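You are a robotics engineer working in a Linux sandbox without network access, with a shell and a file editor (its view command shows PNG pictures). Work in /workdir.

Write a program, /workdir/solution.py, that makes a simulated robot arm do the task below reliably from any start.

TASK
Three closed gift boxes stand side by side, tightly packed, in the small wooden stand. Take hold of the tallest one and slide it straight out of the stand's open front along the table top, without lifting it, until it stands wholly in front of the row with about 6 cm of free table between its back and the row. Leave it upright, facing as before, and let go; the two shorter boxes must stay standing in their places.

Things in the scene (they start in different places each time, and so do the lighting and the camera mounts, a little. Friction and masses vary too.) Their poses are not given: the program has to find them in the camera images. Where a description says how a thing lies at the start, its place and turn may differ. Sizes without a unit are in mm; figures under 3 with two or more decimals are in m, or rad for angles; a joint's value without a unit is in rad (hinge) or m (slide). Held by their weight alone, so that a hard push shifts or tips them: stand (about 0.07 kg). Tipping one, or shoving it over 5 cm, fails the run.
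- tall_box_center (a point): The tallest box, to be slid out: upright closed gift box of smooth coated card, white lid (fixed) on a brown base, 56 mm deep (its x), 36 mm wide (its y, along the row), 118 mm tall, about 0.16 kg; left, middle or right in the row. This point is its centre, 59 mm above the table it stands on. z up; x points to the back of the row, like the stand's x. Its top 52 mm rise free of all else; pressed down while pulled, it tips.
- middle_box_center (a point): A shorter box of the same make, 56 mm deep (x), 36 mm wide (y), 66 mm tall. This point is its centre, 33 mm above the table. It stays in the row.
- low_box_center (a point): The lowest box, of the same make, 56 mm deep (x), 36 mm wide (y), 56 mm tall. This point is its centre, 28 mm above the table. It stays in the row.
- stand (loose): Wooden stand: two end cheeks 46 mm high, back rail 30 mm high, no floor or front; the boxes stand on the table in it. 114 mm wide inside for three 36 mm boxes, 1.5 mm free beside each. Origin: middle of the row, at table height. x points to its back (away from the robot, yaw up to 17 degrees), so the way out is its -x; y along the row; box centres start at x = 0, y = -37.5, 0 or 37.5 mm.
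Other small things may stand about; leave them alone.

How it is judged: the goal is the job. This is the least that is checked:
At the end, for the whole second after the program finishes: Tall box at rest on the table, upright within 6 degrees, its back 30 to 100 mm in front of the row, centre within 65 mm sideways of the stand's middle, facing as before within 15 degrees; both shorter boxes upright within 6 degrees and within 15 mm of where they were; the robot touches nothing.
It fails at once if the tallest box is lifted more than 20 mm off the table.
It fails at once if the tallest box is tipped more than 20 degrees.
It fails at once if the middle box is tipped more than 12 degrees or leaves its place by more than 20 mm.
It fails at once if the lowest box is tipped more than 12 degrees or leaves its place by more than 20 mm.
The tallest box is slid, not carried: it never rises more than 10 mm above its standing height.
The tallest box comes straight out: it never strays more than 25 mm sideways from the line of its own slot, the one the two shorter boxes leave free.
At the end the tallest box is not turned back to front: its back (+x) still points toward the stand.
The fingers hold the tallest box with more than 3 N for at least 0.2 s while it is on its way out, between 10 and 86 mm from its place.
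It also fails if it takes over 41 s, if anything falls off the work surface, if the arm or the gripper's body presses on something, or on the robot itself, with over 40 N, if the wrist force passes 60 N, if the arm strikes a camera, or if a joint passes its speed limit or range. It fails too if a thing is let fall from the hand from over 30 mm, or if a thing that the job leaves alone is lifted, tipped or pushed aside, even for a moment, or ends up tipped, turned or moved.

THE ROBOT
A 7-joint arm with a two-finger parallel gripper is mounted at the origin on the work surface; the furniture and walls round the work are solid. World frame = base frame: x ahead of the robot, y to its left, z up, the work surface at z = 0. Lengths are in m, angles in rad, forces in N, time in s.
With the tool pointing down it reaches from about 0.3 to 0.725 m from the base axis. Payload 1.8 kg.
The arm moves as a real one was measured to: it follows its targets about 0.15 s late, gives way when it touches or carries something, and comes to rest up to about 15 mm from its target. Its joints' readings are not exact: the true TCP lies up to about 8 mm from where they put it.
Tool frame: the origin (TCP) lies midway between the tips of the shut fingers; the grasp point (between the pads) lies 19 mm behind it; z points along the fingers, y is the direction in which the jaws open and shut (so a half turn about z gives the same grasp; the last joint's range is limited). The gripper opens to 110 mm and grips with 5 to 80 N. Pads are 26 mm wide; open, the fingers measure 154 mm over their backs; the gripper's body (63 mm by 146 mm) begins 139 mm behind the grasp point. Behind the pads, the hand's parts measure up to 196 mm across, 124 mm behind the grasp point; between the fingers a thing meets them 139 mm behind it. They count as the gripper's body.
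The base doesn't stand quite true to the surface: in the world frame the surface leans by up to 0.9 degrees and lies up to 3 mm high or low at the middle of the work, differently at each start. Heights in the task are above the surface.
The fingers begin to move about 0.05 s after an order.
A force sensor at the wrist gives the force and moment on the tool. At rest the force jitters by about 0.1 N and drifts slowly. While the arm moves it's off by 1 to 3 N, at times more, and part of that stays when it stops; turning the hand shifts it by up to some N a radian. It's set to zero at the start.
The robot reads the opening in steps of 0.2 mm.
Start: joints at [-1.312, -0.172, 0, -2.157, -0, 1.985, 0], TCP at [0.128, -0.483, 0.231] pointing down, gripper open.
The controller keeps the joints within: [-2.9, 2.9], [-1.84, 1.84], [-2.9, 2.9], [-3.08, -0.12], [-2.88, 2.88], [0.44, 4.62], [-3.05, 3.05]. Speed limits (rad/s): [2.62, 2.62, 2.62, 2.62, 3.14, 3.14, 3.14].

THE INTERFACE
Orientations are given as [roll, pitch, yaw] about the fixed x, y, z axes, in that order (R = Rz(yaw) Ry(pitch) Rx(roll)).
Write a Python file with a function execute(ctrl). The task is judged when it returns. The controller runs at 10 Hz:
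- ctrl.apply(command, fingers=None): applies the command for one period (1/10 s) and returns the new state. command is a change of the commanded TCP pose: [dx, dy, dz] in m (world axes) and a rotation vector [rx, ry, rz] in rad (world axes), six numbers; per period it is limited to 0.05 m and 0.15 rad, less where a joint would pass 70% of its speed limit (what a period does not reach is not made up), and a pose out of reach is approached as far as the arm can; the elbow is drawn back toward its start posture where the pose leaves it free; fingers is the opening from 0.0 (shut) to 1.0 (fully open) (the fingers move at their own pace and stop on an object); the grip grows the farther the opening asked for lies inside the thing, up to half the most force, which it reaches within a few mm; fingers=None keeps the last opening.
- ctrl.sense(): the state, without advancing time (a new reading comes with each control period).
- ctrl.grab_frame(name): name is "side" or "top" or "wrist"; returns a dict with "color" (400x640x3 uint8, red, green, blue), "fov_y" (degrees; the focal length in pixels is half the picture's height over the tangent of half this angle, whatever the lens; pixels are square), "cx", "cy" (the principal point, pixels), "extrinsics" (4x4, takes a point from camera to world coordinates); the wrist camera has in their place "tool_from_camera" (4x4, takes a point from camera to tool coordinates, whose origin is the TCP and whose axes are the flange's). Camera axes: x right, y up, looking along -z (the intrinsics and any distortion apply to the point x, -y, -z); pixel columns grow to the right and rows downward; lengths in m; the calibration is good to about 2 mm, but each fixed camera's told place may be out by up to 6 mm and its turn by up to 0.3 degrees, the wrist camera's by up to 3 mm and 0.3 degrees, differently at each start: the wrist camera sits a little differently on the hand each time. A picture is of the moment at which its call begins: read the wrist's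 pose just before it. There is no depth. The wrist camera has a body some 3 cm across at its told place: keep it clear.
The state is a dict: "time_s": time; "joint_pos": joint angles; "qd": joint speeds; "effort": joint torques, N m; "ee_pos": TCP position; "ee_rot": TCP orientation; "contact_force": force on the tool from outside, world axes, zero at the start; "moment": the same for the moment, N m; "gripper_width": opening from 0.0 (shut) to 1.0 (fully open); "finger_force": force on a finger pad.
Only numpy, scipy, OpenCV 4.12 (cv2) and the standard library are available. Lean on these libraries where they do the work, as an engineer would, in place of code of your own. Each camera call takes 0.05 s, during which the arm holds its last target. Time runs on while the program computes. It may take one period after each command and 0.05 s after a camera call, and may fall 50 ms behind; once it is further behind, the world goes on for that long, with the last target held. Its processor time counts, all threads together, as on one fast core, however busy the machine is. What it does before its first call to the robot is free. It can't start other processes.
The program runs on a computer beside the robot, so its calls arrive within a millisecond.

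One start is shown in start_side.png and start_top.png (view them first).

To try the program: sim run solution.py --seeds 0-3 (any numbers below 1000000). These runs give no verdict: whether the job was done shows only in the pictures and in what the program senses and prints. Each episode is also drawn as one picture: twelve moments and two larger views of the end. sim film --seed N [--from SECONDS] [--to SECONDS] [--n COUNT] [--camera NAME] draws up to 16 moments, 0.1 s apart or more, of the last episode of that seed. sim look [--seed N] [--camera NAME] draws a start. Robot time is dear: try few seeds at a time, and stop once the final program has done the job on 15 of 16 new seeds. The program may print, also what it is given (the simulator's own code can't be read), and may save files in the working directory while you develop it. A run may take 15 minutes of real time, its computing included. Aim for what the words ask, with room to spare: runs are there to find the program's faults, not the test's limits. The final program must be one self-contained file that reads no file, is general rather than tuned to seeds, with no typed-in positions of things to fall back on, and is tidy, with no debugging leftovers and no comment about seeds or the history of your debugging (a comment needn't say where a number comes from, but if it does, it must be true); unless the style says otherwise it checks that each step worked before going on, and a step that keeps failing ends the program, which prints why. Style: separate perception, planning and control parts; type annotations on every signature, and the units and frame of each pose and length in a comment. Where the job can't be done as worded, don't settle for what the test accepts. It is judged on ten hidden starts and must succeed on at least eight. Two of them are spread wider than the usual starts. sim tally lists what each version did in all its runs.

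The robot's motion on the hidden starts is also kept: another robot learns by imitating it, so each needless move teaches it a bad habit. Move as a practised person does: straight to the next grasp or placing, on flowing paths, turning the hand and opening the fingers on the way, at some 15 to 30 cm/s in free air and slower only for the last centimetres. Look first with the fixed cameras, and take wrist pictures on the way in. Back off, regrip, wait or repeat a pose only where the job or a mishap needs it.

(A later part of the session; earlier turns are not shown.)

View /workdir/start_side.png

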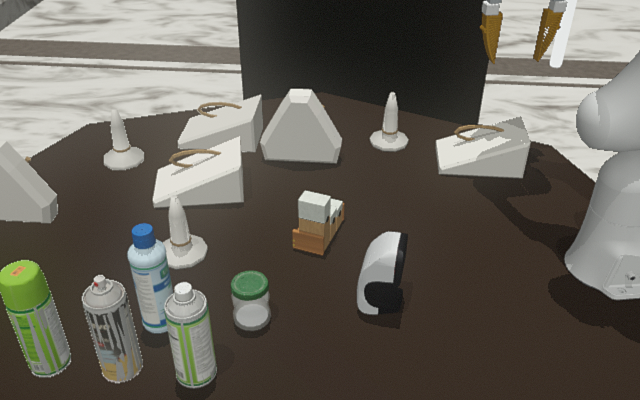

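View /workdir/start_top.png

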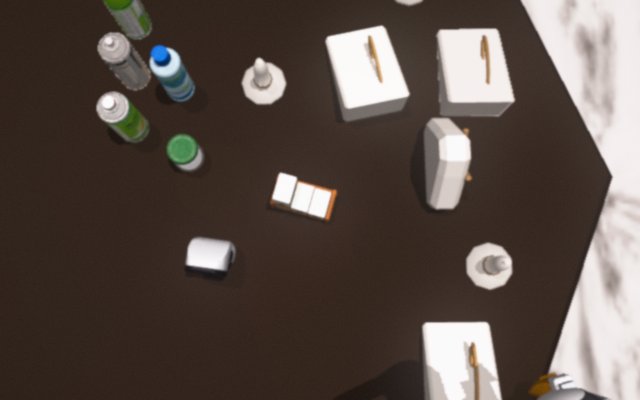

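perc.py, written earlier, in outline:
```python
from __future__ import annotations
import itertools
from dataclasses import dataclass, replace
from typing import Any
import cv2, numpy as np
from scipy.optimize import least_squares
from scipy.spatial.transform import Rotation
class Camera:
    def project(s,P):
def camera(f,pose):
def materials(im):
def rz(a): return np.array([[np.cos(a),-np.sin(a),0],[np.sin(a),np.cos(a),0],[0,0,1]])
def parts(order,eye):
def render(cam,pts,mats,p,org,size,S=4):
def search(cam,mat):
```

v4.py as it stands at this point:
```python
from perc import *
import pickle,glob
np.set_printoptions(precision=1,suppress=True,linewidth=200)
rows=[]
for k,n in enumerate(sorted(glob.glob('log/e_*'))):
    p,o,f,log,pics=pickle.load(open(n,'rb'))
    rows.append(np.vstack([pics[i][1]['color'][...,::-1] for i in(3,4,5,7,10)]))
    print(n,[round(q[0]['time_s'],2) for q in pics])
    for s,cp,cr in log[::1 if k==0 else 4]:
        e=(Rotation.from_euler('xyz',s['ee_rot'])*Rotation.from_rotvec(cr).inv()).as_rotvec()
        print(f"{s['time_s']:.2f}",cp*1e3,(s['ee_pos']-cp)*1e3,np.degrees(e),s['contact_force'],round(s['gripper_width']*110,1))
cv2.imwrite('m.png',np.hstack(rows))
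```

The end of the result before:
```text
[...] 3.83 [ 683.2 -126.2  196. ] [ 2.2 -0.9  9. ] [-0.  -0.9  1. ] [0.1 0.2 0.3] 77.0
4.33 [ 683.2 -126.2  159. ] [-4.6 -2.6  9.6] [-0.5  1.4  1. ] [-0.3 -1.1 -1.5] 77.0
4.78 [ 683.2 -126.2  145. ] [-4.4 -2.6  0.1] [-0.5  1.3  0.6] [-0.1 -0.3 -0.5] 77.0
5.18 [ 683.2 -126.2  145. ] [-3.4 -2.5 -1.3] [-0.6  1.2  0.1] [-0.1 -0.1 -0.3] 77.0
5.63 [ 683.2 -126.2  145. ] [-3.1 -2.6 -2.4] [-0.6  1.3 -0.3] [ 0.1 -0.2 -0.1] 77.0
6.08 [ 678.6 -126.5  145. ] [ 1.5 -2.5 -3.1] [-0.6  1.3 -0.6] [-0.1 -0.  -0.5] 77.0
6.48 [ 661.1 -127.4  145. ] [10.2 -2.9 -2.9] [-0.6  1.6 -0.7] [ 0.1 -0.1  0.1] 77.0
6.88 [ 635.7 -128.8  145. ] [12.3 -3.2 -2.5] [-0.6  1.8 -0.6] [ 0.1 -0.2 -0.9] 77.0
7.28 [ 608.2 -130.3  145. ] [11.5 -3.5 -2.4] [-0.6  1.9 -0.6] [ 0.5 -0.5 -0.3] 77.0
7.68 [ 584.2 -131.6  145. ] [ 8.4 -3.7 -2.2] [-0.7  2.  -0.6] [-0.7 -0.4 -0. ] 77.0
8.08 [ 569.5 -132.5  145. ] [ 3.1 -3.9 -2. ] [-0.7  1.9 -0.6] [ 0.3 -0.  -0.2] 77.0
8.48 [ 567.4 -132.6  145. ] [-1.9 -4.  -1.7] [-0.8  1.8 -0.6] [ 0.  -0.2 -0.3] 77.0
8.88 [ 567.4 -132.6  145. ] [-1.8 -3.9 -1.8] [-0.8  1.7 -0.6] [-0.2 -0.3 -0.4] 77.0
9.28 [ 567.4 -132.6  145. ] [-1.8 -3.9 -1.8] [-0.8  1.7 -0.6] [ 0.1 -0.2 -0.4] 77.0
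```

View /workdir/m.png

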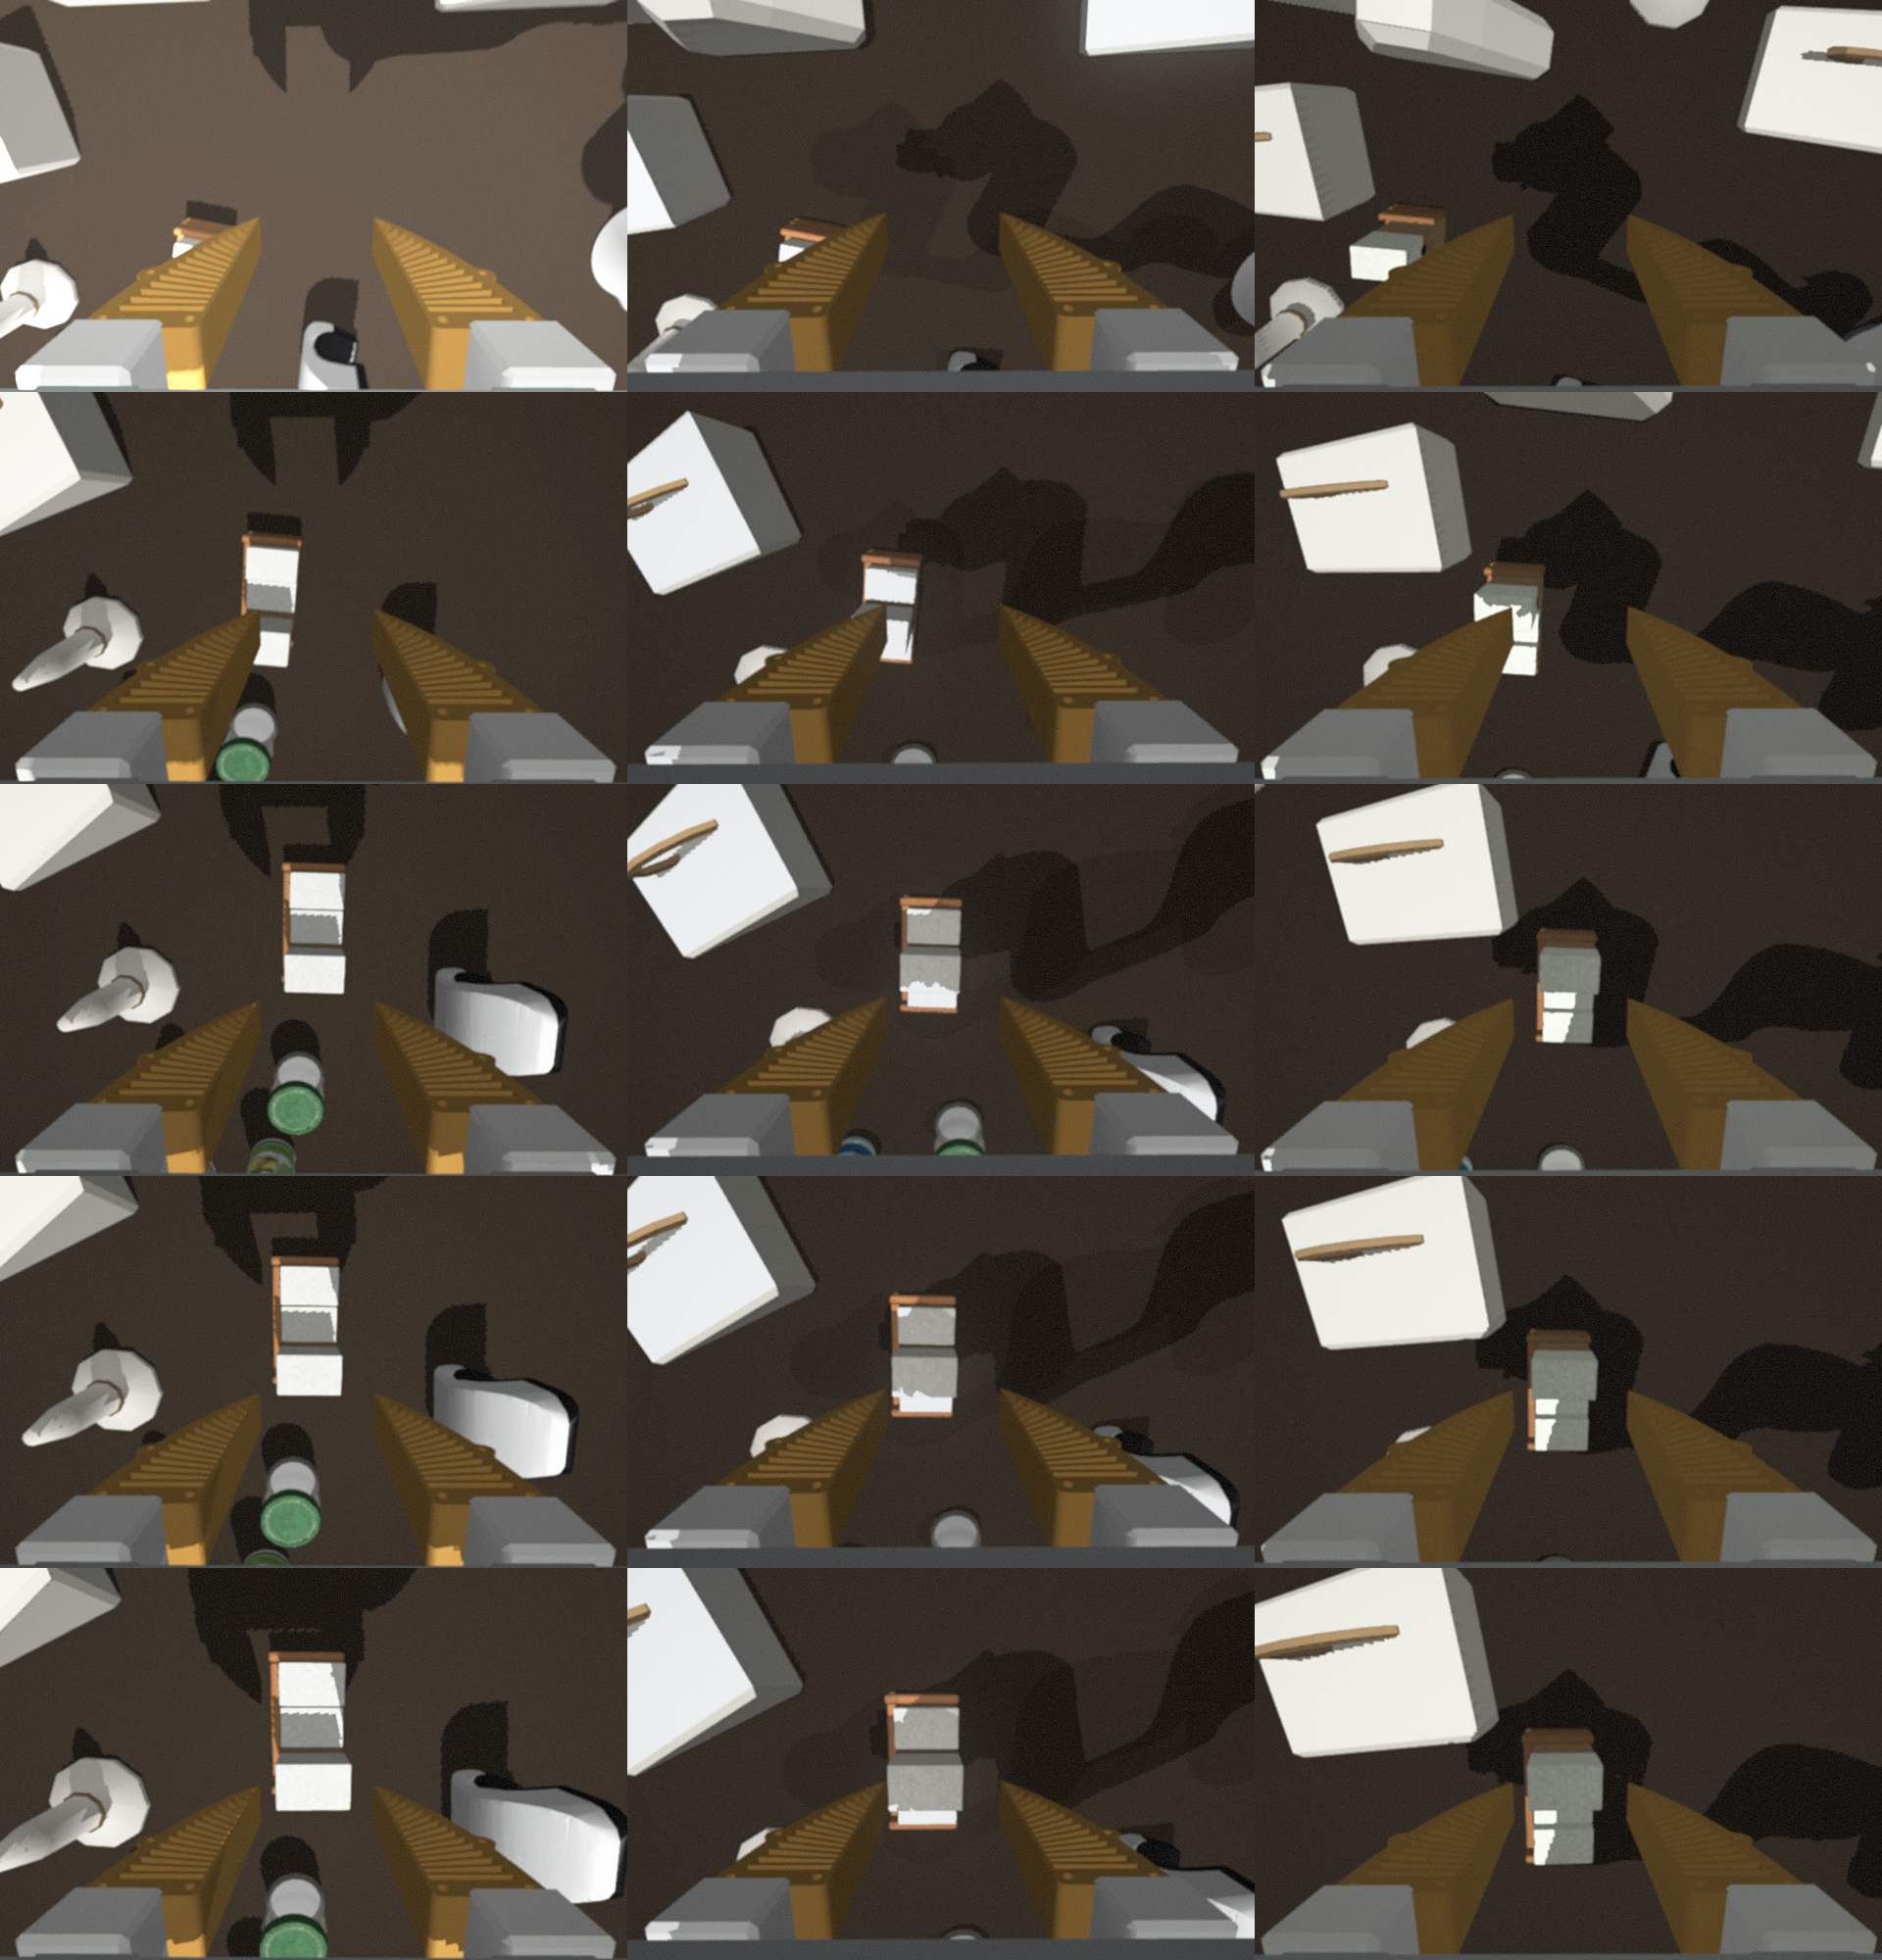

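```bash
cd /workdir; cat > v5.py <<'E'
from perc import *
import perc,pickle,glob
np.set_printoptions(precision=4,suppress=True,linewidth=200)
def wcam(s,f):
    T=np.eye(4);T[:3,:3]=Rotation.from_euler('xyz',s['ee_rot']).as_matrix();T[:3,3]=s['ee_pos']
    return camera(f,T@f['tool_from_camera'])
rows=[]
for n in sorted(glob.glob('log/e_*')):
    p,o,f,log,pics=pickle.load(open(n,'rb'))
    r=[]
    for i in(10,11):
        im=pics[i][1]['color'][...,::-1]
        x0=230 if i==10 else 80
        r.append(cv2.resize(im[70:290,x0:x0+180],None,fx=3.5,fy=3.5,interpolation=cv2.INTER_CUBIC))
    rows.append(np.vstack(r))
cv2.imwrite('m.png',np.hstack(rows))
E
python3 v5.py
```

View /workdir/m.png

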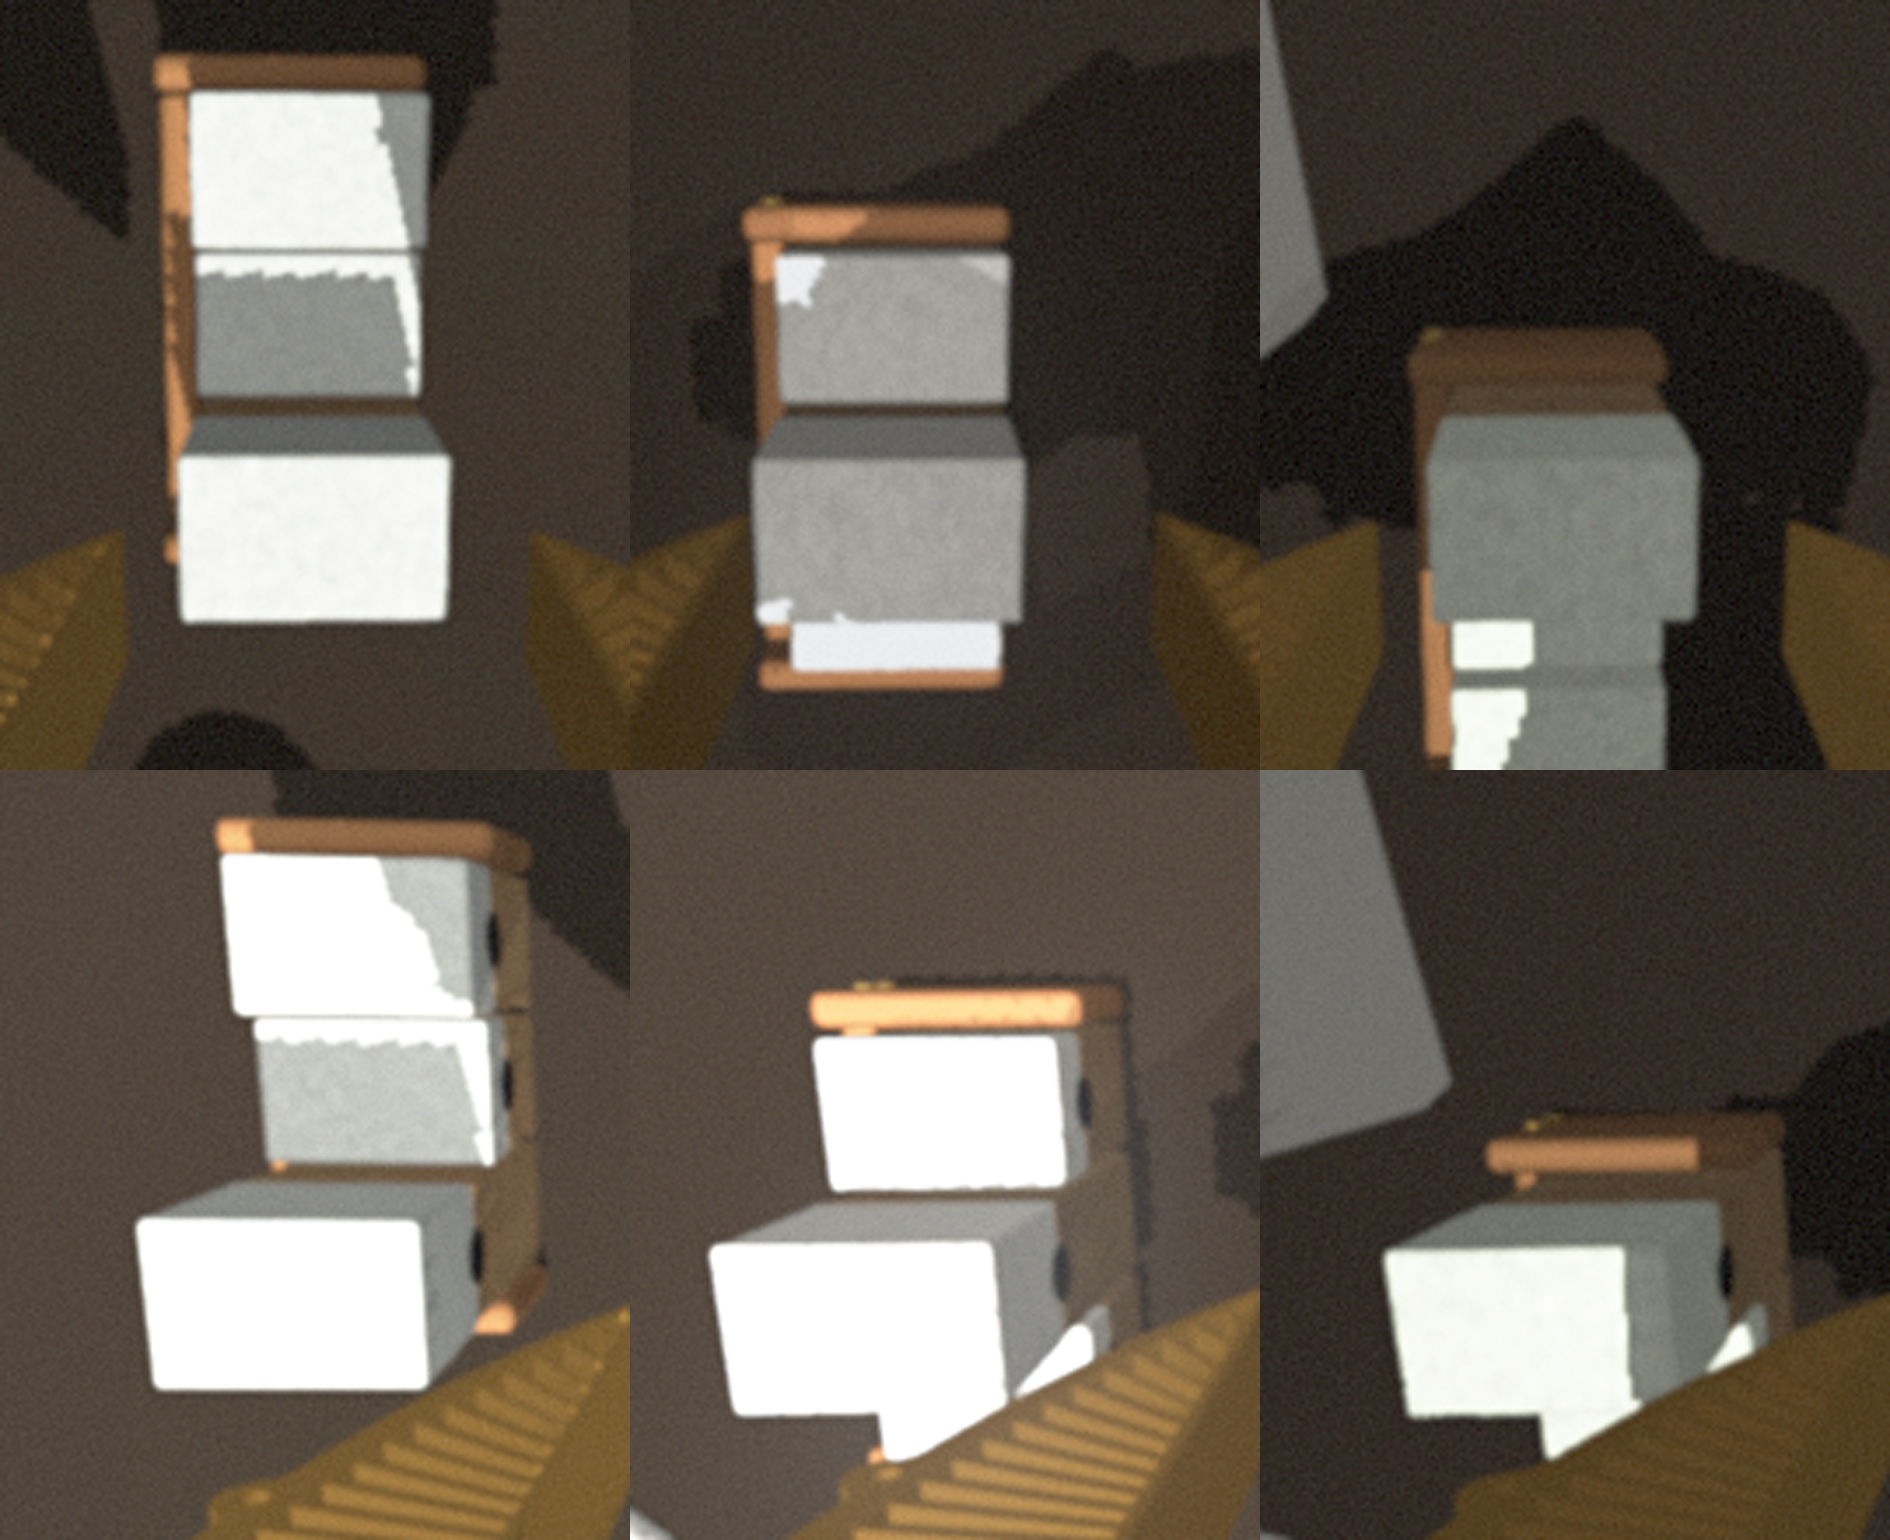

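```bash
cd /workdir; cat > solution.py <<'E'
"""Slide the tallest of three gift boxes straight out of its stand.

The fixed cameras find the row, wrist pictures refine it on the way in, and the
fingers take the tall lid by its front and back (so that it cannot tip when
pulled) and draw the box along the table, resting lightly on it.

Units: m, rad, N and s; picture coordinates are (column, row) in pixels.
World frame: the robot's base frame. Stand frame: origin on the table in the
middle of the row, x to the stand's back, y along the row, z up.
A "pose" is [x, y, z, yaw] in the world frame: of the stand's origin, of the
middle of a box's underside, or of the TCP with the tool pointing down.
"""
from __future__ import annotations

import itertools
from dataclasses import dataclass
from typing import Any, Callable, Sequence

import cv2
import numpy as np
from scipy.spatial.transform import Rotation

Array = np.ndarray
Reading = dict[str, Any]  # a robot state or a camera frame, as the controller gives it

# The things and the gripper, m.
BOX_DEPTH, BOX_WIDTH, SLOT_PITCH = 0.056, 0.036, 0.0375
TALL, MIDDLE, LOW = 0.118, 0.066, 0.056
LID_HEIGHT = {TALL: 0.045, MIDDLE: 0.025, LOW: 0.021}
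CHEEK_INNER, CHEEK_OUTER, CHEEK_HEIGHT = 0.057, 0.065, 0.046  # stand frame: |y|, |y|, z
RAIL_FRONT, RAIL_BACK, RAIL_HEIGHT = 0.030, 0.036, 0.030  # stand frame: x, x, z
FULL_OPENING = 0.110


class StepFailed(Exception):
    """A step of the job did not work; the message says why."""


def turn(yaw: float) -> Array:
    """Rotation matrix for a turn by yaw (rad) about z."""
    return Rotation.from_euler("z", yaw).as_matrix()


def shifted(pose: Array, x: float = 0.0, y: float = 0.0, z: float = 0.0) -> Array:
    """The pose (world) moved by x, y, z (m) along its own axes."""
    return pose + np.append(turn(pose[3]) @ (x, y, z), 0.0)


# ------------------------------------------------------------------ perception

WHITE, WOOD = 0, 1  # channels of a material picture; the boxes' brown bases count as wood
CUBE = np.array(list(itertools.product((False, True), repeat=3)))
SUPERSAMPLING = 3
MIN_MATCH = 0.75  # least overlap of drawn and seen lids for a fit to be believed


@dataclass(frozen=True)
class Block:
    """A cuboid of one material."""

    low: tuple[float, float, float]  # m, opposite corners in the model's frame
    high: tuple[float, float, float]
    material: int


@dataclass(frozen=True)
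class Camera:
    """A pinhole camera."""

    placement: Array  # 4x4, camera to the frame in which points are given, m
    focal: float  # pixels
    centre: Array  # pixels

    @staticmethod
    def of(frame: Reading, placement: Array) -> Camera:
        focal = frame["color"].shape[0] / 2 / np.tan(np.radians(frame["fov_y"]) / 2)
        return Camera(placement, focal, np.array([frame["cx"], frame["cy"]]))

    def project(self, points: Array) -> Array:
        """Pixels of points (m, [..., 3])."""
        local = (points - self.placement[:3, 3]) @ self.placement[:3, :3]
        return self.centre + self.focal * local[..., :2] * (1, -1) / -local[..., 2:]


@dataclass(frozen=True)
class View:
    """A picture and the camera that took it, placed in the world frame."""

    camera: Camera
    color: Array
    usable: Array  # per pixel: 1, or 0 where a finger may be in the way


@dataclass(frozen=True)
class Fit:
    """A model laid over a view."""

    pose: Array  # world
    cost: float  # summed squared difference of drawn and seen materials
    match: float  # overlap of drawn and seen lids, 0 to 1


@dataclass(frozen=True)
class Row:
    """The stand with its three boxes."""

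    pose: Array  # world, of the stand's origin
    heights: tuple[float, ...]  # m, in order of rising y in the stand frame

    @property
    def tall_box(self) -> Array:
        """Pose (world) of the tall box in its slot."""
        return shifted(self.pose, y=SLOT_PITCH * (self.heights.index(TALL) - 1))


def box_model(height: float, y: float = 0.0) -> list[Block]:
    """Base and lid of a box of this height (m) standing at y (m) on the model's y axis."""
    low, high = (-BOX_DEPTH / 2, y - BOX_WIDTH / 2), (BOX_DEPTH / 2, y + BOX_WIDTH / 2)
    seam = height - LID_HEIGHT[height]
    return [Block((*low, 0.0), (*high, seam), WOOD), Block((*low, seam), (*high, height), WHITE)]


def row_model(row: Row, camera: Camera) -> list[Block]:
    """The row in the stand frame, in drawing order for this camera: far blocks first."""
    blocks = [block for slot, height in enumerate(row.heights)
              for block in box_model(height, SLOT_PITCH * (slot - 1))]
    blocks += [Block((-BOX_DEPTH / 2, side * CHEEK_INNER, 0.0),
                     (RAIL_BACK, side * CHEEK_OUTER, CHEEK_HEIGHT), WOOD) for side in (-1, 1)]
    eye_y = (turn(-row.pose[3]) @ (camera.placement[:3, 3] - row.pose[:3]))[1]
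    blocks.sort(key=lambda block: -abs((block.low[1] + block.high[1]) / 2 - eye_y))
    rail = Block((RAIL_FRONT, -CHEEK_INNER, 0.0), (RAIL_BACK, CHEEK_INNER, RAIL_HEIGHT), WOOD)
    return [rail] + blocks


def materials(color: Array) -> Array:
    """Share (0 to 1) of white and of wood in each pixel of a picture that is mostly table."""
    red, _, blue = cv2.split(color.astype(np.float32))
    warmth = (red - blue) / (red + 1)
    lid = ((blue > np.percentile(blue[::4, ::4], 35) + 30) & (np.abs(warmth) < 0.25)).astype(np.uint8)
    # Edge pixels are graded by local contrast, so lit and shaded lids measure the same size.
    near, wide = np.ones((3, 3), np.uint8), np.ones((5, 5), np.uint8)
    dark, bright = cv2.erode(blue, wide), cv2.dilate(blue, wide)
    edge = (blue - dark) / (bright - dark + 1) * cv2.dilate(lid, near)
    white = np.where(cv2.erode(lid, wide) > 0, np.float32(1), edge)
    wood = np.clip((red - blue - 20) / 25, 0, 1) * np.clip((warmth - 0.35) / 0.12, 0, 1)
    return np.dstack([white, wood])


def fit_model(view: View, blocks: Sequence[Block], guess: Array, free: Sequence[int],
              blurs: Sequence[float]) -> Fit:
    """Adjust the free entries of a pose (world) until the drawn model matches the view.

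    Takes one Gauss-Newton step for each blur radius (pixels), coarse to fine.
    """
    corners = np.array([np.where(CUBE, block.high, block.low) for block in blocks])

    def pixels(pose: Array) -> Array:
        return view.camera.project(corners @ turn(pose[3]).T + pose[:3])

    outline, margin = pixels(guess).reshape(-1, 2), 4 * max(blurs) + 4
    limit = view.color.shape[1::-1]
    first = np.clip(outline.min(axis=0) - margin, 0, limit).astype(int)
    last = np.clip(outline.max(axis=0) + margin, 0, limit).astype(int)
    if min(last - first) <= margin:
        return Fit(guess, np.inf, 0.0)
    width, height = (last - first).tolist()
    window = np.s_[first[1]:last[1], first[0]:last[0]]
    usable = view.usable[window][..., None]
    seen = materials(view.color[window]) * usable

    def draw(pose: Array) -> Array:
        canvas = np.zeros((height * SUPERSAMPLING, width * SUPERSAMPLING, 2), np.uint8)
        fine = np.round(((pixels(pose) - first + 0.5) * SUPERSAMPLING - 0.5) * 16).astype(np.int32)
        for block, points in zip(blocks, fine):
            paint = (255, 0) if block.material == WHITE else (0, 255)
            cv2.fillConvexPoly(canvas, cv2.convexHull(points), paint, shift=4)
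        return cv2.resize(canvas, (width, height), interpolation=cv2.INTER_AREA) * (usable / 255)

    def soften(picture: Array, blur: float) -> Array:
        return (cv2.GaussianBlur(picture, (0, 0), blur) * np.float32([1.0, 0.4])).ravel()

    pixel = np.linalg.norm(view.camera.placement[:3, 3] - guess[:3]) / view.camera.focal  # m
    probes = np.diag([pixel, pixel, 3 * pixel, pixel / SLOT_PITCH])[list(free)] / 2
    pose = guess
    for blur in blurs:
        slopes = np.stack([soften(draw(pose + probe) - draw(pose - probe), blur) / 2 for probe in probes])
        residual = soften(seen - draw(pose), blur)
        step = np.linalg.lstsq(slopes @ slopes.T, slopes @ residual, rcond=None)[0]
        pose = pose + np.clip(step, -6 * blur, 6 * blur) @ probes

    drawn = draw(pose)
    around = cv2.dilate(drawn.max(axis=2), np.ones((7, 7), np.uint8))
    shared = np.minimum(drawn, seen)[..., WHITE].sum()
    either = (np.maximum(drawn, seen)[..., WHITE] * around).sum()
    return Fit(pose, float(((drawn - seen) ** 2).sum()), float(shared / (either + 1)))


def search_row(view: View) -> Array:
    """Rough stand pose (world): the best match of lids between two cheeks, seen from above."""
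    cell = 0.002  # m, of a plan view of the arm's workspace at lid height
    xs, ys = np.arange(0.2, 0.9, cell), np.arange(-0.5, 0.5, cell)
    grid_x, grid_y = np.meshgrid(xs, ys)
    lookup = view.camera.project(np.dstack([grid_x, grid_y, np.full_like(grid_x, LOW)]))
    plan = cv2.remap(materials(view.color), lookup.astype(np.float32), None, cv2.INTER_LINEAR)

    half_x, half_y = 30, 45  # cells
    dx, dy = np.meshgrid(cell * np.arange(-half_x, half_x + 1), cell * np.arange(-half_y, half_y + 1))
    candidates = []
    for yaw in np.radians(np.linspace(-30, 30, 9)):
        across = np.abs(dx * np.cos(yaw) + dy * np.sin(yaw))
        along = np.abs(dy * np.cos(yaw) - dx * np.sin(yaw))
        lids = (across < BOX_DEPTH / 2) & (along < CHEEK_INNER)
        cheeks = (across < BOX_DEPTH / 2) & (along < CHEEK_OUTER) & ~lids
        border = (across < RAIL_BACK + 0.01) & (along < CHEEK_OUTER + 0.01) & ~lids
        lids, cheeks, border = (part / part.sum() for part in (lids, cheeks, border))
        template = np.dstack([lids - border, cheeks - lids]).astype(np.float32)
        _, score, _, (i, j) = cv2.minMaxLoc(cv2.matchTemplate(plan, template, cv2.TM_CCORR))
        candidates.append((score, xs[i + half_x], ys[j + half_y], 0.0, yaw))
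    return np.array(max(candidates)[1:])


def fixed_view(frame: Reading) -> View:
    """The view of a fixed camera."""
    color = frame["color"]
    return View(Camera.of(frame, frame["extrinsics"]), color, np.ones(color.shape[:2], np.float32))


def locate_row(top: View, side: View) -> Row | None:
    """The row's pose and order of boxes from the fixed cameras, or None if it isn't found."""
    guess = search_row(top)
    trials = {}
    for heights in itertools.permutations((TALL, MIDDLE, LOW)):
        trials[heights] = [fit_model(view, row_model(Row(guess, heights), view.camera), guess,
                                     free=(0, 1, 3), blurs=(3, 3, 1.5, 1)) for view in (top, side)]
    heights = min(trials, key=lambda order: sum(fit.cost for fit in trials[order]))
    from_top = trials[heights][0]
    return Row(from_top.pose, heights) if from_top.match > MIN_MATCH else None


def wrist_camera_error(frame: Reading, opening: float) -> float:
    """Where the wrist camera shows the middle of the jaws along the tool's y axis (m; ideally 0).

    Measured from the inner edges of the yellow fingertips, which are `opening` (m) apart.
    """
    camera = Camera.of(frame, frame["tool_from_camera"])
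    red, _, blue = cv2.split(frame["color"].astype(np.float32))
    yellow = (red - blue) / (red + 30)
    outward = opening / 2 + np.linspace(-0.008, 0.008, 65)  # m, from the middle of the jaws
    edges = []
    for side in (-1, 1):
        y, x = np.meshgrid(side * outward, np.linspace(-0.004, 0.004, 9))
        lookup = camera.project(np.dstack([x, y, np.zeros_like(x)])).astype(np.float32)
        profile = cv2.remap(yellow, lookup, None, cv2.INTER_LINEAR).mean(axis=0)
        edges.append(side * outward[np.argmax(np.gradient(np.convolve(profile, np.ones(5), "same")[2:-2])) + 2])
    plausible = abs(edges[1] - edges[0] - opening) < 0.005
    return float(np.mean(edges)) if plausible else 0.0


def wrist_view(frame: Reading, state: Reading, camera_error: float) -> View:
    """The wrist camera's view, corrected by camera_error (m, along the tool's y axis)."""
    tool_from_camera = np.array(frame["tool_from_camera"], float)
    tool_from_camera[1, 3] -= camera_error
    world_from_tool = np.eye(4)
    world_from_tool[:3, :3] = Rotation.from_euler("xyz", state["ee_rot"]).as_matrix()
    world_from_tool[:3, 3] = state["ee_pos"]

    # The fingers cover the picture's lower corners, up to their tips (tool frame, m).
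    inner = state["gripper_width"] * FULL_OPENING / 2 - 0.002
    tips = Camera.of(frame, tool_from_camera).project(np.array([[0.018, -inner, 0], [0.018, inner, 0]]))
    (left, row), (right, _) = tips[np.argsort(tips[:, 0])].astype(int)
    usable = np.ones(frame["color"].shape[:2], np.float32)
    usable[row:, :left] = usable[row:, right:] = 0
    return View(Camera.of(frame, world_from_tool @ tool_from_camera), frame["color"], usable)


def refine_row(view: View, row: Row) -> Row | None:
    """The row as a wrist view shows it, or None if the model doesn't match the view."""
    fit = fit_model(view, row_model(row, view.camera), row.pose, free=(0, 1, 2, 3), blurs=(6, 5, 3, 1.5, 1))
    return Row(fit.pose, row.heights) if fit.match > MIN_MATCH else None


def locate_tall_box(view: View, guess: Array) -> Array | None:
    """Pose (world) of the free-standing tall box near a guess, or None if it isn't there."""
    fit = fit_model(view, box_model(TALL), guess, free=(0, 1, 3), blurs=(6, 3, 1.5, 1))
    return fit.pose if fit.match > MIN_MATCH else None
E
cat > t1.py <<'E'
from solution import *
import solution as S,pickle,glob,time
np.set_printoptions(precision=4,suppress=True,linewidth=200)
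for n in sorted(glob.glob('data/*')):
    s,f=pickle.load(open(n,'rb'));t=time.process_time()
    V=[fixed_view(f[c]) for c in('top','side')]
    r=locate_row(*V);t=time.process_time()-t
    print(r,round(t,2),[fit_model(v,row_model(r,v.camera),r.pose,(0,1,3),(3,3,1.5,1)).match for v in V],wrist_camera_error(f['wrist'],.11))
for n in sorted(glob.glob('log/e_*')):
    p,o,f,log,pics=pickle.load(open(n,'rb'))
    r=locate_row(*[fixed_view(f[c]) for c in('top','side')]);print(r)
    for s,fr in pics[3:]:
        t=time.process_time();v=wrist_view(fr,s,0);ft=fit_model(v,row_model(r,v.camera),r.pose,(0,1,2,3),(6,5,3,1.5,1))
        print('  ',s['ee_pos'],ft.pose,round(ft.match,3),round(time.process_time()-t,3),round(wrist_camera_error(fr,.077)*1e3,2))
E
python3 t1.py
```

```text
Row(pose=array([0.6676, 0.0476, 0.    , 0.2705]), heights=(0.066, 0.118, 0.056)) 0.24 [0.9009330868721008, 0.7503856420516968] -0.0023749999999999986
Row(pose=array([ 0.5397, -0.0585,  0.    , -0.2986]), heights=(0.056, 0.066, 0.118)) 0.19 [0.9176409244537354, 0.9062280654907227] 0.0002500000000000002
Row(pose=array([ 0.6077,  0.0022,  0.    , -0.2538]), heights=(0.066, 0.056, 0.118)) 0.18 [0.8760077357292175, 0.8827115297317505] 0.0
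Row(pose=array([ 0.6856, -0.1181,  0.    , -0.1315]), heights=(0.056, 0.066, 0.118)) 0.19 [0.9037550687789917, 0.754199206829071] 0.0006250000000000006
Row(pose=array([ 0.6809, -0.0893,  0.    ,  0.0389]), heights=(0.118, 0.056, 0.066)) 0.18 [0.9092265963554382, 0.9166728854179382] -0.0001250000000000001
Row(pose=array([ 0.6419, -0.0534,  0.    , -0.2548]), heights=(0.066, 0.118, 0.056)) 0.18 [0.9203329086303711, 0.8611173033714294] -0.0001250000000000001
Row(pose=array([ 0.5306, -0.1625,  0.    , -0.0823]), heights=(0.066, 0.056, 0.118)) 0.17 [0.9284829497337341, 0.9304359555244446] 0.0002500000000000002
Row(pose=array([ 0.6545, -0.0897,  0.    , -0.1667]), heights=(0.118, 0.056, 0.066)) 0.18 [0.9126209020614624, 0.9005011320114136] -0.001125000000000001
Row(pose=array([ 0.6078,  0.0022,  0.    , -0.2549]), heights=(0.066, 0.056, 0.118))
   [ 0.4492 -0.1269  0.219 ] [ 0.6078  0.0022  0.     -0.2549] 0.0 0.036 0.75
   [ 0.5496 -0.0198  0.2154] [ 0.6074 -0.0052 -0.002  -0.2483] 0.941 0.032 0.5
   [0.614  0.0393 0.2094] [ 0.6068 -0.0057  0.003  -0.2382] 0.951 0.029 0.88
   [0.619  0.0392 0.205 ] [ 0.6066 -0.0058  0.0028 -0.2396] 0.954 0.029 0.75
   [0.6125 0.0388 0.1839] [ 0.6064 -0.0054  0.0023 -0.2391] 0.955 0.032 0.88
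   [0.6117 0.0386 0.1558] [ 0.6063 -0.0046  0.0022 -0.2374] 0.961 0.035 0.75
   [0.6135 0.0353 0.1432] [ 0.6062 -0.0042  0.0021 -0.2361] 0.958 0.037 0.75
   [0.614  0.0351 0.1413] [ 0.6062 -0.0042  0.0023 -0.2361] 0.959 0.037 1.0
   [0.5029 0.063  0.1436] [ 0.6073 -0.0039  0.0023 -0.2354] 0.954 0.046 1.13
Row(pose=array([ 0.6419, -0.0535,  0.    , -0.255 ]), heights=(0.066, 0.118, 0.056))
   [ 0.4673 -0.1856  0.2184] [ 0.6419 -0.0535  0.     -0.255 ] 0.0 0.032 0.0
   [ 0.5776 -0.0993  0.214 ] [ 0.6532 -0.0621 -0.0058 -0.2461] 0.927 0.027 -0.25
   [ 0.6392 -0.0517  0.2093] [ 0.6517 -0.0633 -0.0003 -0.2509] 0.945 0.026 0.25
   [ 0.644  -0.0533  0.205 ] [ 0.6516 -0.0632  0.0001 -0.2503] 0.945 0.026 0.25
   [ 0.6379 -0.0536  0.1835] [ 0.6514 -0.0628  0.0001 -0.2489] 0.948 0.028 0.25
   [ 0.6371 -0.0546  0.1555] [ 0.6511 -0.062   0.0002 -0.2462] 0.951 0.03 -0.13
   [ 0.6382 -0.0565  0.1434] [ 0.6509 -0.0616  0.0002 -0.2472] 0.953 0.031 -0.25
   [ 0.6387 -0.0565  0.1417] [ 0.6508 -0.0616  0.0003 -0.2453] 0.954 0.032 0.13
   [ 0.5274 -0.0293  0.1434] [ 0.6521 -0.0607  0.0022 -0.233 ] 0.949 0.04 0.13
Row(pose=array([ 0.6809, -0.0893,  0.    ,  0.0386]), heights=(0.118, 0.056, 0.066))
   [ 0.4965 -0.2331  0.2185] [ 0.6809 -0.0893  0.      0.0386] 0.0 0.033 0.0
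   [ 0.6174 -0.1617  0.2134] [ 0.6848 -0.0929 -0.0043  0.0341] 0.938 0.029 -0.75
   [ 0.6802 -0.1237  0.2091] [ 0.6836 -0.0945  0.0003  0.029 ] 0.954 0.027 0.0
   [ 0.6854 -0.1271  0.2049] [ 0.6836 -0.0943 -0.      0.0263] 0.956 0.027 0.0
   [ 0.6796 -0.1283  0.1832] [ 0.6834 -0.0938 -0.0003  0.0286] 0.958 0.029 0.0
   [ 0.679  -0.1289  0.1553] [ 0.683  -0.0928 -0.0007  0.0297] 0.959 0.031 0.0
   [ 0.6798 -0.1287  0.1437] [ 0.6828 -0.0925 -0.0002  0.0314] 0.959 0.032 0.0
   [ 0.6802 -0.1287  0.1424] [ 0.6828 -0.0925 -0.0004  0.031 ] 0.96 0.032 -0.13
   [ 0.5656 -0.1365  0.1432] [ 0.6893 -0.0881 -0.0161  0.0511] 0.923 0.041 -0.13
```

```bash
cd /workdir; python3 - <<'E'
s=open('solution.py').read()
s=s.replace('''def wrist_camera_error(frame: Reading, opening: float) -> float:
    """Where the wrist camera shows the middle of the jaws along the tool's y axis (m; ideally 0).

    Measured from the inner edges of the yellow fingertips, which are `opening` (m) apart.
''','''def wrist_camera_error(frame: Reading, opening: float) -> float | None:
    """Where the wrist camera shows the middle of the jaws along the tool's y axis (m; ideally 0).

    Measured from the inner edges of the yellow fingertips; None unless these
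    come out about `opening` (m) apart.
''')
s=s.replace('''        edges.append(side * outward[np.argmax(np.gradient(np.convolve(profile, np.ones(5), "same")[2:-2])) + 2])
    plausible = abs(edges[1] - edges[0] - opening) < 0.005
    return float(np.mean(edges)) if plausible else 0.0
''','''        edges.append(side * outward[np.argmax(gaussian_filter1d(profile, 2, order=1))])
    return float(np.mean(edges)) if abs(edges[1] - edges[0] - opening) < 0.004 else None
''')
s=s.replace("from scipy.spatial","from scipy.ndimage import gaussian_filter1d\nfrom scipy.spatial")
s=s.replace("from typing import Any, Callable, Sequence","from typing import Any, Sequence")
s+='''

class Eyes:
    """Takes the robot's pictures and keeps the wrist camera's calibration."""

    def __init__(self, ctrl: Any) -> None:
        self.ctrl = ctrl
        self.camera_errors: list[float] = []  # m, along the tool's y axis

    def find_row(self) -> Row:
        """The row, from the fixed cameras."""
        for _ in range(ATTEMPTS):
            row = locate_row(*(fixed_view(self.ctrl.grab_frame(name)) for name in ("top", "side")))
            if row is not None:
                return row
        raise StepFailed("the fixed cameras show no row of boxes")

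    def wrist(self) -> View:
        """The wrist camera's view now."""
        state = self.ctrl.sense()
        frame = self.ctrl.grab_frame("wrist")
        error = wrist_camera_error(frame, state["gripper_width"] * FULL_OPENING)
        if error is not None:
            self.camera_errors.append(error)
        return wrist_view(frame, state, float(np.median(self.camera_errors or [0.0])))


# -------------------------------------------------------------------- planning

GRASP_HEIGHT = 0.082  # m, fingertips above the table: on the tall lid, above the shorter boxes
CLEAR_HEIGHT = 0.145  # m, fingertips above the table: clear of the tall box
FINAL_GAP = 0.060  # m, of free table between the tall box and the row
SLIDE_LENGTH = BOX_DEPTH + FINAL_GAP  # m
OPEN_WIDTH, GRIP_WIDTH = BOX_DEPTH + 0.022, BOX_DEPTH - 0.003  # m, finger openings to ask for
TRAVEL_SPEED, SLIDE_SPEED, RISE_SPEED = 0.28, 0.08, 0.15  # m/s


@dataclass(frozen=True)
class Stroke:
    """Timing of a move that speeds up smoothly, runs at a steady speed and slows down again."""

    duration: float  # s
    ramp: float  # s, spent speeding up and again slowing down

    @staticmethod
    def over(distance: float, speed: float, ramp: float) -> Stroke:
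        """The stroke that covers a distance (m) at no more than a speed (m/s)."""
        return Stroke(max(distance / speed, ramp) + ramp, ramp)

    def progress(self, time: float) -> float:
        """Share (0 to 1) of the way covered at a time (s) after the start."""
        def covered(since: float) -> float:
            rising = np.clip(since, 0, self.ramp)
            return (rising - self.ramp / np.pi * np.sin(np.pi * rising / self.ramp)) / 2 + max(since - self.ramp, 0)

        span = self.duration - self.ramp
        return float((covered(time) - covered(time - span)) / span)


def grasp_pose(row: Row) -> Array:
    """TCP pose (world) with the jaws before and behind the tall box's lid."""
    return shifted(row.tall_box, z=GRASP_HEIGHT) - (0, 0, 0, np.pi / 2)


def along_slot(row: Row, pose: Array, out: float = 0.0, up: float = 0.0) -> Array:
    """The pose (world) moved out of the stand's front and upward, both in m."""
    return pose + np.append(turn(row.pose[3]) @ (-out, 0.0, up), 0.0)


@dataclass(frozen=True)
class Approach:
    """A level sweep toward the grasp that bends over into a vertical descent."""

    start: Array  # TCP pose, world
    sweep: Stroke
    descent: Stroke
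    descent_delay: float  # s after the sweep's start

    @staticmethod
    def between(start: Array, goal: Array) -> Approach:
        sweep = Stroke.over(float(np.linalg.norm(goal[:2] - start[:2])), TRAVEL_SPEED, ramp=0.7)
        descent = Stroke.over(abs(goal[2] - start[2]), RISE_SPEED, ramp=1.0)
        return Approach(start, sweep, descent, max(sweep.duration - descent.duration / 2, 0.0))

    def pose(self, goal: Array, sweep_time: float, descent_time: float) -> Array:
        """TCP pose (world) on the way to a goal pose, at the two strokes' own times (s)."""
        across, down = self.sweep.progress(sweep_time), self.descent.progress(descent_time)
        return self.start + (goal - self.start) * (across, across, down, across)


# --------------------------------------------------------------------- control

PERIOD, ARM_LAG = 0.1, 0.15  # s
ATTEMPTS = 3
PRESS_FORCE = 2.0  # N, with which the hand leans on the table through the box
MAX_DRAG = 15.0  # N, level force beyond which the box is taken to be caught
MIN_GRIP = 5.0  # N


def pointing_down(yaw: float) -> Rotation:
    """Tool orientation (world) pointing straight down, turned by yaw (rad)."""
    return Rotation.from_euler("xyz", (np.pi, 0.0, yaw))


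class Arm:
    """Makes the TCP follow poses, trimming away the arm's sag and friction by feedback."""

    TRIM_GAIN = 0.3  # share of the tracking error taken up in each period
    TRIM_LIMIT = np.array([0.025] * 3 + [0.1] * 3)  # m and rad, world axes

    def __init__(self, ctrl: Any) -> None:
        self.ctrl = ctrl
        self.state: Reading = ctrl.sense()
        self.target = self.pose  # world: the last pose asked for
        self.history = [np.append(self.time, self.target)]  # time (s) and target
        self.trim = np.zeros(6)  # m and rad, world axes: added to the target
        self.sent_position = np.array(self.state["ee_pos"])  # world: what the controller was told
        self.sent_rotation = Rotation.from_euler("xyz", self.state["ee_rot"])

    @property
    def time(self) -> float:
        """Time (s) of the last reading."""
        return float(self.state["time_s"])

    @property
    def pose(self) -> Array:
        """Measured TCP pose (world)."""
        return np.append(self.state["ee_pos"], self.state["ee_rot"][2])

    @property
    def opening(self) -> float:
        """Measured finger opening (m)."""
        return float(self.state["gripper_width"]) * FULL_OPENING

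    @property
    def force(self) -> Array:
        """Force on the tool (N, world axes)."""
        return np.array(self.state["contact_force"])

    def error(self, pose: Array) -> Array:
        """Shift (m) and rotation vector (rad), world axes, from the measured TCP to a pose."""
        twist = pointing_down(pose[3]) * Rotation.from_euler("xyz", self.state["ee_rot"]).inv()
        return np.append(pose[:3] - self.state["ee_pos"], twist.as_rotvec())

    def step(self, target: Array, opening: float | None = None, trimmed: Sequence[int] = range(6)) -> None:
        """Head for a TCP pose (world) and an opening (m) for one period, with feedback on the trimmed axes."""
        position = target[:3] + self.trim[:3]
        rotation = Rotation.from_rotvec(self.trim[3:]) * pointing_down(target[3])
        command = np.append(position - self.sent_position, (rotation * self.sent_rotation.inv()).as_rotvec())
        self.state = self.ctrl.apply(command, None if opening is None else opening / FULL_OPENING)
        self.target, self.sent_position, self.sent_rotation = target, position, rotation

        self.history = self.history[-4:] + [np.append(self.time, target)]
        times, *targets = np.transpose(self.history)
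        due = np.array([np.interp(self.time - ARM_LAG, times, values) for values in targets])
        self.trim[list(trimmed)] += self.TRIM_GAIN * self.error(due)[list(trimmed)]
        self.trim = np.clip(self.trim, -self.TRIM_LIMIT, self.TRIM_LIMIT)

    def glide(self, goal: Array, speed: float) -> None:
        """Move straight through free air to a TCP pose (world) at a speed (m/s)."""
        start, began = self.target, self.time
        stroke = Stroke.over(float(np.linalg.norm(goal[:3] - start[:3])), speed, ramp=0.3)
        while self.time - began < stroke.duration + ARM_LAG:
            self.step(start + (goal - start) * stroke.progress(self.time + PERIOD - began))


def lined_up(arm: Arm, goal: Array, across_jaws: float, along_row: float) -> bool:
    """Whether the TCP is over a grasp pose (world) to within two tolerances (m)."""
    offset = np.abs(turn(-goal[3]) @ arm.error(goal)[:3])
    return bool(offset[1] < across_jaws and offset[0] < along_row)


def reach(arm: Arm, eyes: Eyes, row: Row) -> Row:
    """Bring the open fingers round the tall lid; returns the row as the wrist camera saw it."""
    goal = grasp_pose(row)
    path = Approach.between(arm.target, goal)
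    began, held_up, next_look, sightings = arm.time, 0.0, 0.0, 0
    while True:
        height = arm.pose[2] - row.pose[2]
        in_view = np.linalg.norm(arm.error(goal)[:2]) < 0.08
        if in_view and arm.time >= next_look and (height > CLEAR_HEIGHT or not sightings):
            seen = refine_row(eyes.wrist(), row)
            next_look = arm.time + 0.3
            if seen is not None:
                row, sightings = seen, sightings + 1
        goal = goal + 0.5 * (grasp_pose(row) - goal)

        # The fingers go down past the top of the box only once they are known to clear it.
        entering = TALL < arm.target[2] - row.pose[2] < CLEAR_HEIGHT
        if entering and not (sightings and lined_up(arm, grasp_pose(row), 0.007, 0.015)):
            held_up += PERIOD
            if held_up > 3.0:
                raise StepFailed("the hand cannot be lined up with the tall box" if sightings
                                 else "the wrist camera does not show the row")
        elapsed = arm.time + PERIOD - began
        descending = elapsed - path.descent_delay - held_up
        arm.step(path.pose(goal, elapsed, descending), OPEN_WIDTH)

        overdue = descending - path.descent.duration
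        if overdue > 0 and lined_up(arm, goal, 0.0015, 0.004) and abs(arm.error(goal)[2]) < 0.003:
            return row
        if overdue > 1.0:
            if lined_up(arm, goal, 0.004, 0.008) and abs(arm.error(goal)[2]) < 0.008:
                return row
            raise StepFailed("the hand does not come to the grasp pose")


def holding(arm: Arm) -> bool:
    """Whether the fingers press on something as deep as a box."""
    return abs(arm.opening - BOX_DEPTH) < 0.005 and arm.state["finger_force"] > MIN_GRIP


def grip(arm: Arm) -> bool:
    """Close the fingers, gently at the end; returns whether they hold the box."""
    for opening in [BOX_DEPTH + 0.008, BOX_DEPTH + 0.002] + [GRIP_WIDTH] * 6:
        arm.step(arm.target, opening, trimmed=())
        if holding(arm):
            return True
    return False


def release(arm: Arm) -> None:
    """Open the fingers clear of the box."""
    for opening in [BOX_DEPTH + 0.004] + [OPEN_WIDTH] * 10:
        arm.step(arm.target, opening, trimmed=())
        if arm.opening > OPEN_WIDTH - 0.008:
            return
    raise StepFailed("the fingers do not open")


def rise(arm: Arm, row: Row) -> None:
    """Lift the open fingers straight up, clear of the tall box."""
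    arm.glide(along_slot(row, arm.target, up=CLEAR_HEIGHT - GRASP_HEIGHT + 0.01), RISE_SPEED)


def slide(arm: Arm, row: Row, free_force: Array) -> None:
    """Draw the held box out along its slot, feeling for the table to keep the box on it.

    free_force is the wrist's reading (N, world axes) while the hand touched nothing.
    """
    stroke = Stroke.over(SLIDE_LENGTH, SLIDE_SPEED, ramp=0.6)
    start = np.append(arm.pose[:2], arm.target[2:])
    began, up = arm.time, 0.0
    while arm.time - began < stroke.duration + ARM_LAG:
        load = arm.force - free_force
        if np.linalg.norm(load[:2]) > MAX_DRAG:
            raise StepFailed("the tall box is caught on something")
        if not holding(arm):
            raise StepFailed("the tall box slipped from the fingers")
        up = float(np.clip(up + 0.0002 * (load[2] - PRESS_FORCE), -0.008, 0.003))
        out = SLIDE_LENGTH * stroke.progress(arm.time + PERIOD - began)
        arm.step(along_slot(row, start, out, up), trimmed=(0, 1, 3, 4, 5))


def take_hold(arm: Arm, eyes: Eyes, row: Row) -> tuple[Row, Array]:
    """Grip the tall box; returns the row and the wrist force (N, world axes) before the grip."""
    for _ in range(ATTEMPTS):
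        row = reach(arm, eyes, row)
        free_force = arm.force
        if grip(arm):
            return row, free_force
        release(arm)
        rise(arm, row)
    raise StepFailed("the fingers keep missing the tall box")


def confirm(eyes: Eyes, row: Row) -> None:
    """Check in a wrist picture that the tall box stands where it should."""
    wanted = along_slot(row, row.tall_box, SLIDE_LENGTH)
    found = locate_tall_box(eyes.wrist(), wanted)
    if found is None:
        raise StepFailed("the tall box is not seen standing in front of the row")
    back, aside, _ = turn(-row.pose[3]) @ (found - wanted)[:3]
    outcome = (f"the tall box stands {1000 * (FINAL_GAP - back):.0f} mm in front of the row, "
               f"{1000 * abs(aside):.0f} mm off the line of its slot, "
               f"turned by {np.degrees(abs(found[3] - wanted[3])):.0f} degrees")
    if np.hypot(back, aside) > 0.015:
        raise StepFailed(outcome)
    print(f"Done: {outcome}.")


def execute(ctrl: Any) -> None:
    """Do the job, or print why it had to stop."""
    eyes = Eyes(ctrl)
    try:
        row = eyes.find_row()
        arm = Arm(ctrl)
        row, free_force = take_hold(arm, eyes, row)
        try:
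            slide(arm, row, free_force)
        finally:
            release(arm)
            rise(arm, row)
        confirm(eyes, row)
    except StepFailed as failure:
        print(f"Stopped: {failure}.")
'''
open('solution.py','w').write(s)
E
cat > wrap.txt <<'E'

_execute=execute
_refine=refine_row
_rows=[]
def refine_row(view,row):
    r=_refine(view,row);_rows.append(r);return r
def execute(ctrl):
    import pickle
    L=[];P=[];_rows.clear()
    class W:
        def sense(s): return ctrl.sense()
        def apply(s,c,f=None):
            r=ctrl.apply(c,f);L.append((r,np.array(c),f));return r
        def grab_frame(s,n):
            st=ctrl.sense();f=ctrl.grab_frame(n);P.append((n,st,f));return f
    try: _execute(W())
    finally:
        end={n:ctrl.grab_frame(n) for n in('top','side')}
        R=[None if r is None else (r.pose,r.heights) for r in _rows]
        tag=int(P[0][2]['color'].sum())
        pickle.dump((L,P,R,end),open(f'/workdir/log/r_{tag}.pkl','wb'));print('log',tag)
E
cat > show.py <<'E'
from solution import *
import pickle,sys
np.set_printoptions(precision=1,suppress=True,linewidth=200,floatmode='fixed',sign=' ')
L,P,R,end=pickle.load(open(f'log/r_{sys.argv[1]}.pkl','rb'))
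print([None if r is None else np.append(r[0][:3]*1e3,np.degrees(r[0][3])) for r in R],[round(p[1]['time_s'],2) for p in P])
row=Row(*[r for r in R if r][-1]);b=row.tall_box;T=turn(-b[3])
for s,c,f in L[int(sys.argv[2]) if len(sys.argv)>2 else 0:]:
    e=(Rotation.from_euler('xyz',s['ee_rot'])*pointing_down(b[3]-np.pi/2).inv()).as_rotvec()
    print(f"{s['time_s']:.2f}",T@(s['ee_pos']-b[:3])*1e3,np.degrees(T@e),'cmd',T@c[:3]*1e3,'F',T@s['contact_force'],round(s['gripper_width']*110,1),round(s['finger_force'],1))
E
cat solution.py wrap.txt > dev.py; sim run dev.py --seeds 2-3
```

```text
seed 2: ran (10.72 s, 0.17 s of it while the program computed)
  peaks (forces smoothed over 0.04 s; joint_speed as a share of its limit): {'wrist_N': 2.49, 'joint_speed': 0.3}
  printed:
    Done: the tall box stands 63 mm in front of the row, 0 mm off the line of its slot, turned by 0 degrees.
    log 59102518
seed 3: ran (9.7 s, 0.15 s of it while the program computed)
  peaks (forces smoothed over 0.04 s; joint_speed as a share of its limit): {'wrist_N': 2.17, 'joint_speed': 0.29}
  printed:
    Done: the tall box stands 63 mm in front of the row, 1 mm off the line of its slot, turned by 2 degrees.
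    log 61102799
seed 2 drawn, picture: /workdir/pics/film_13_2.png
seed 3 drawn, picture: /workdir/pics/film_13_3.png
2 run
```

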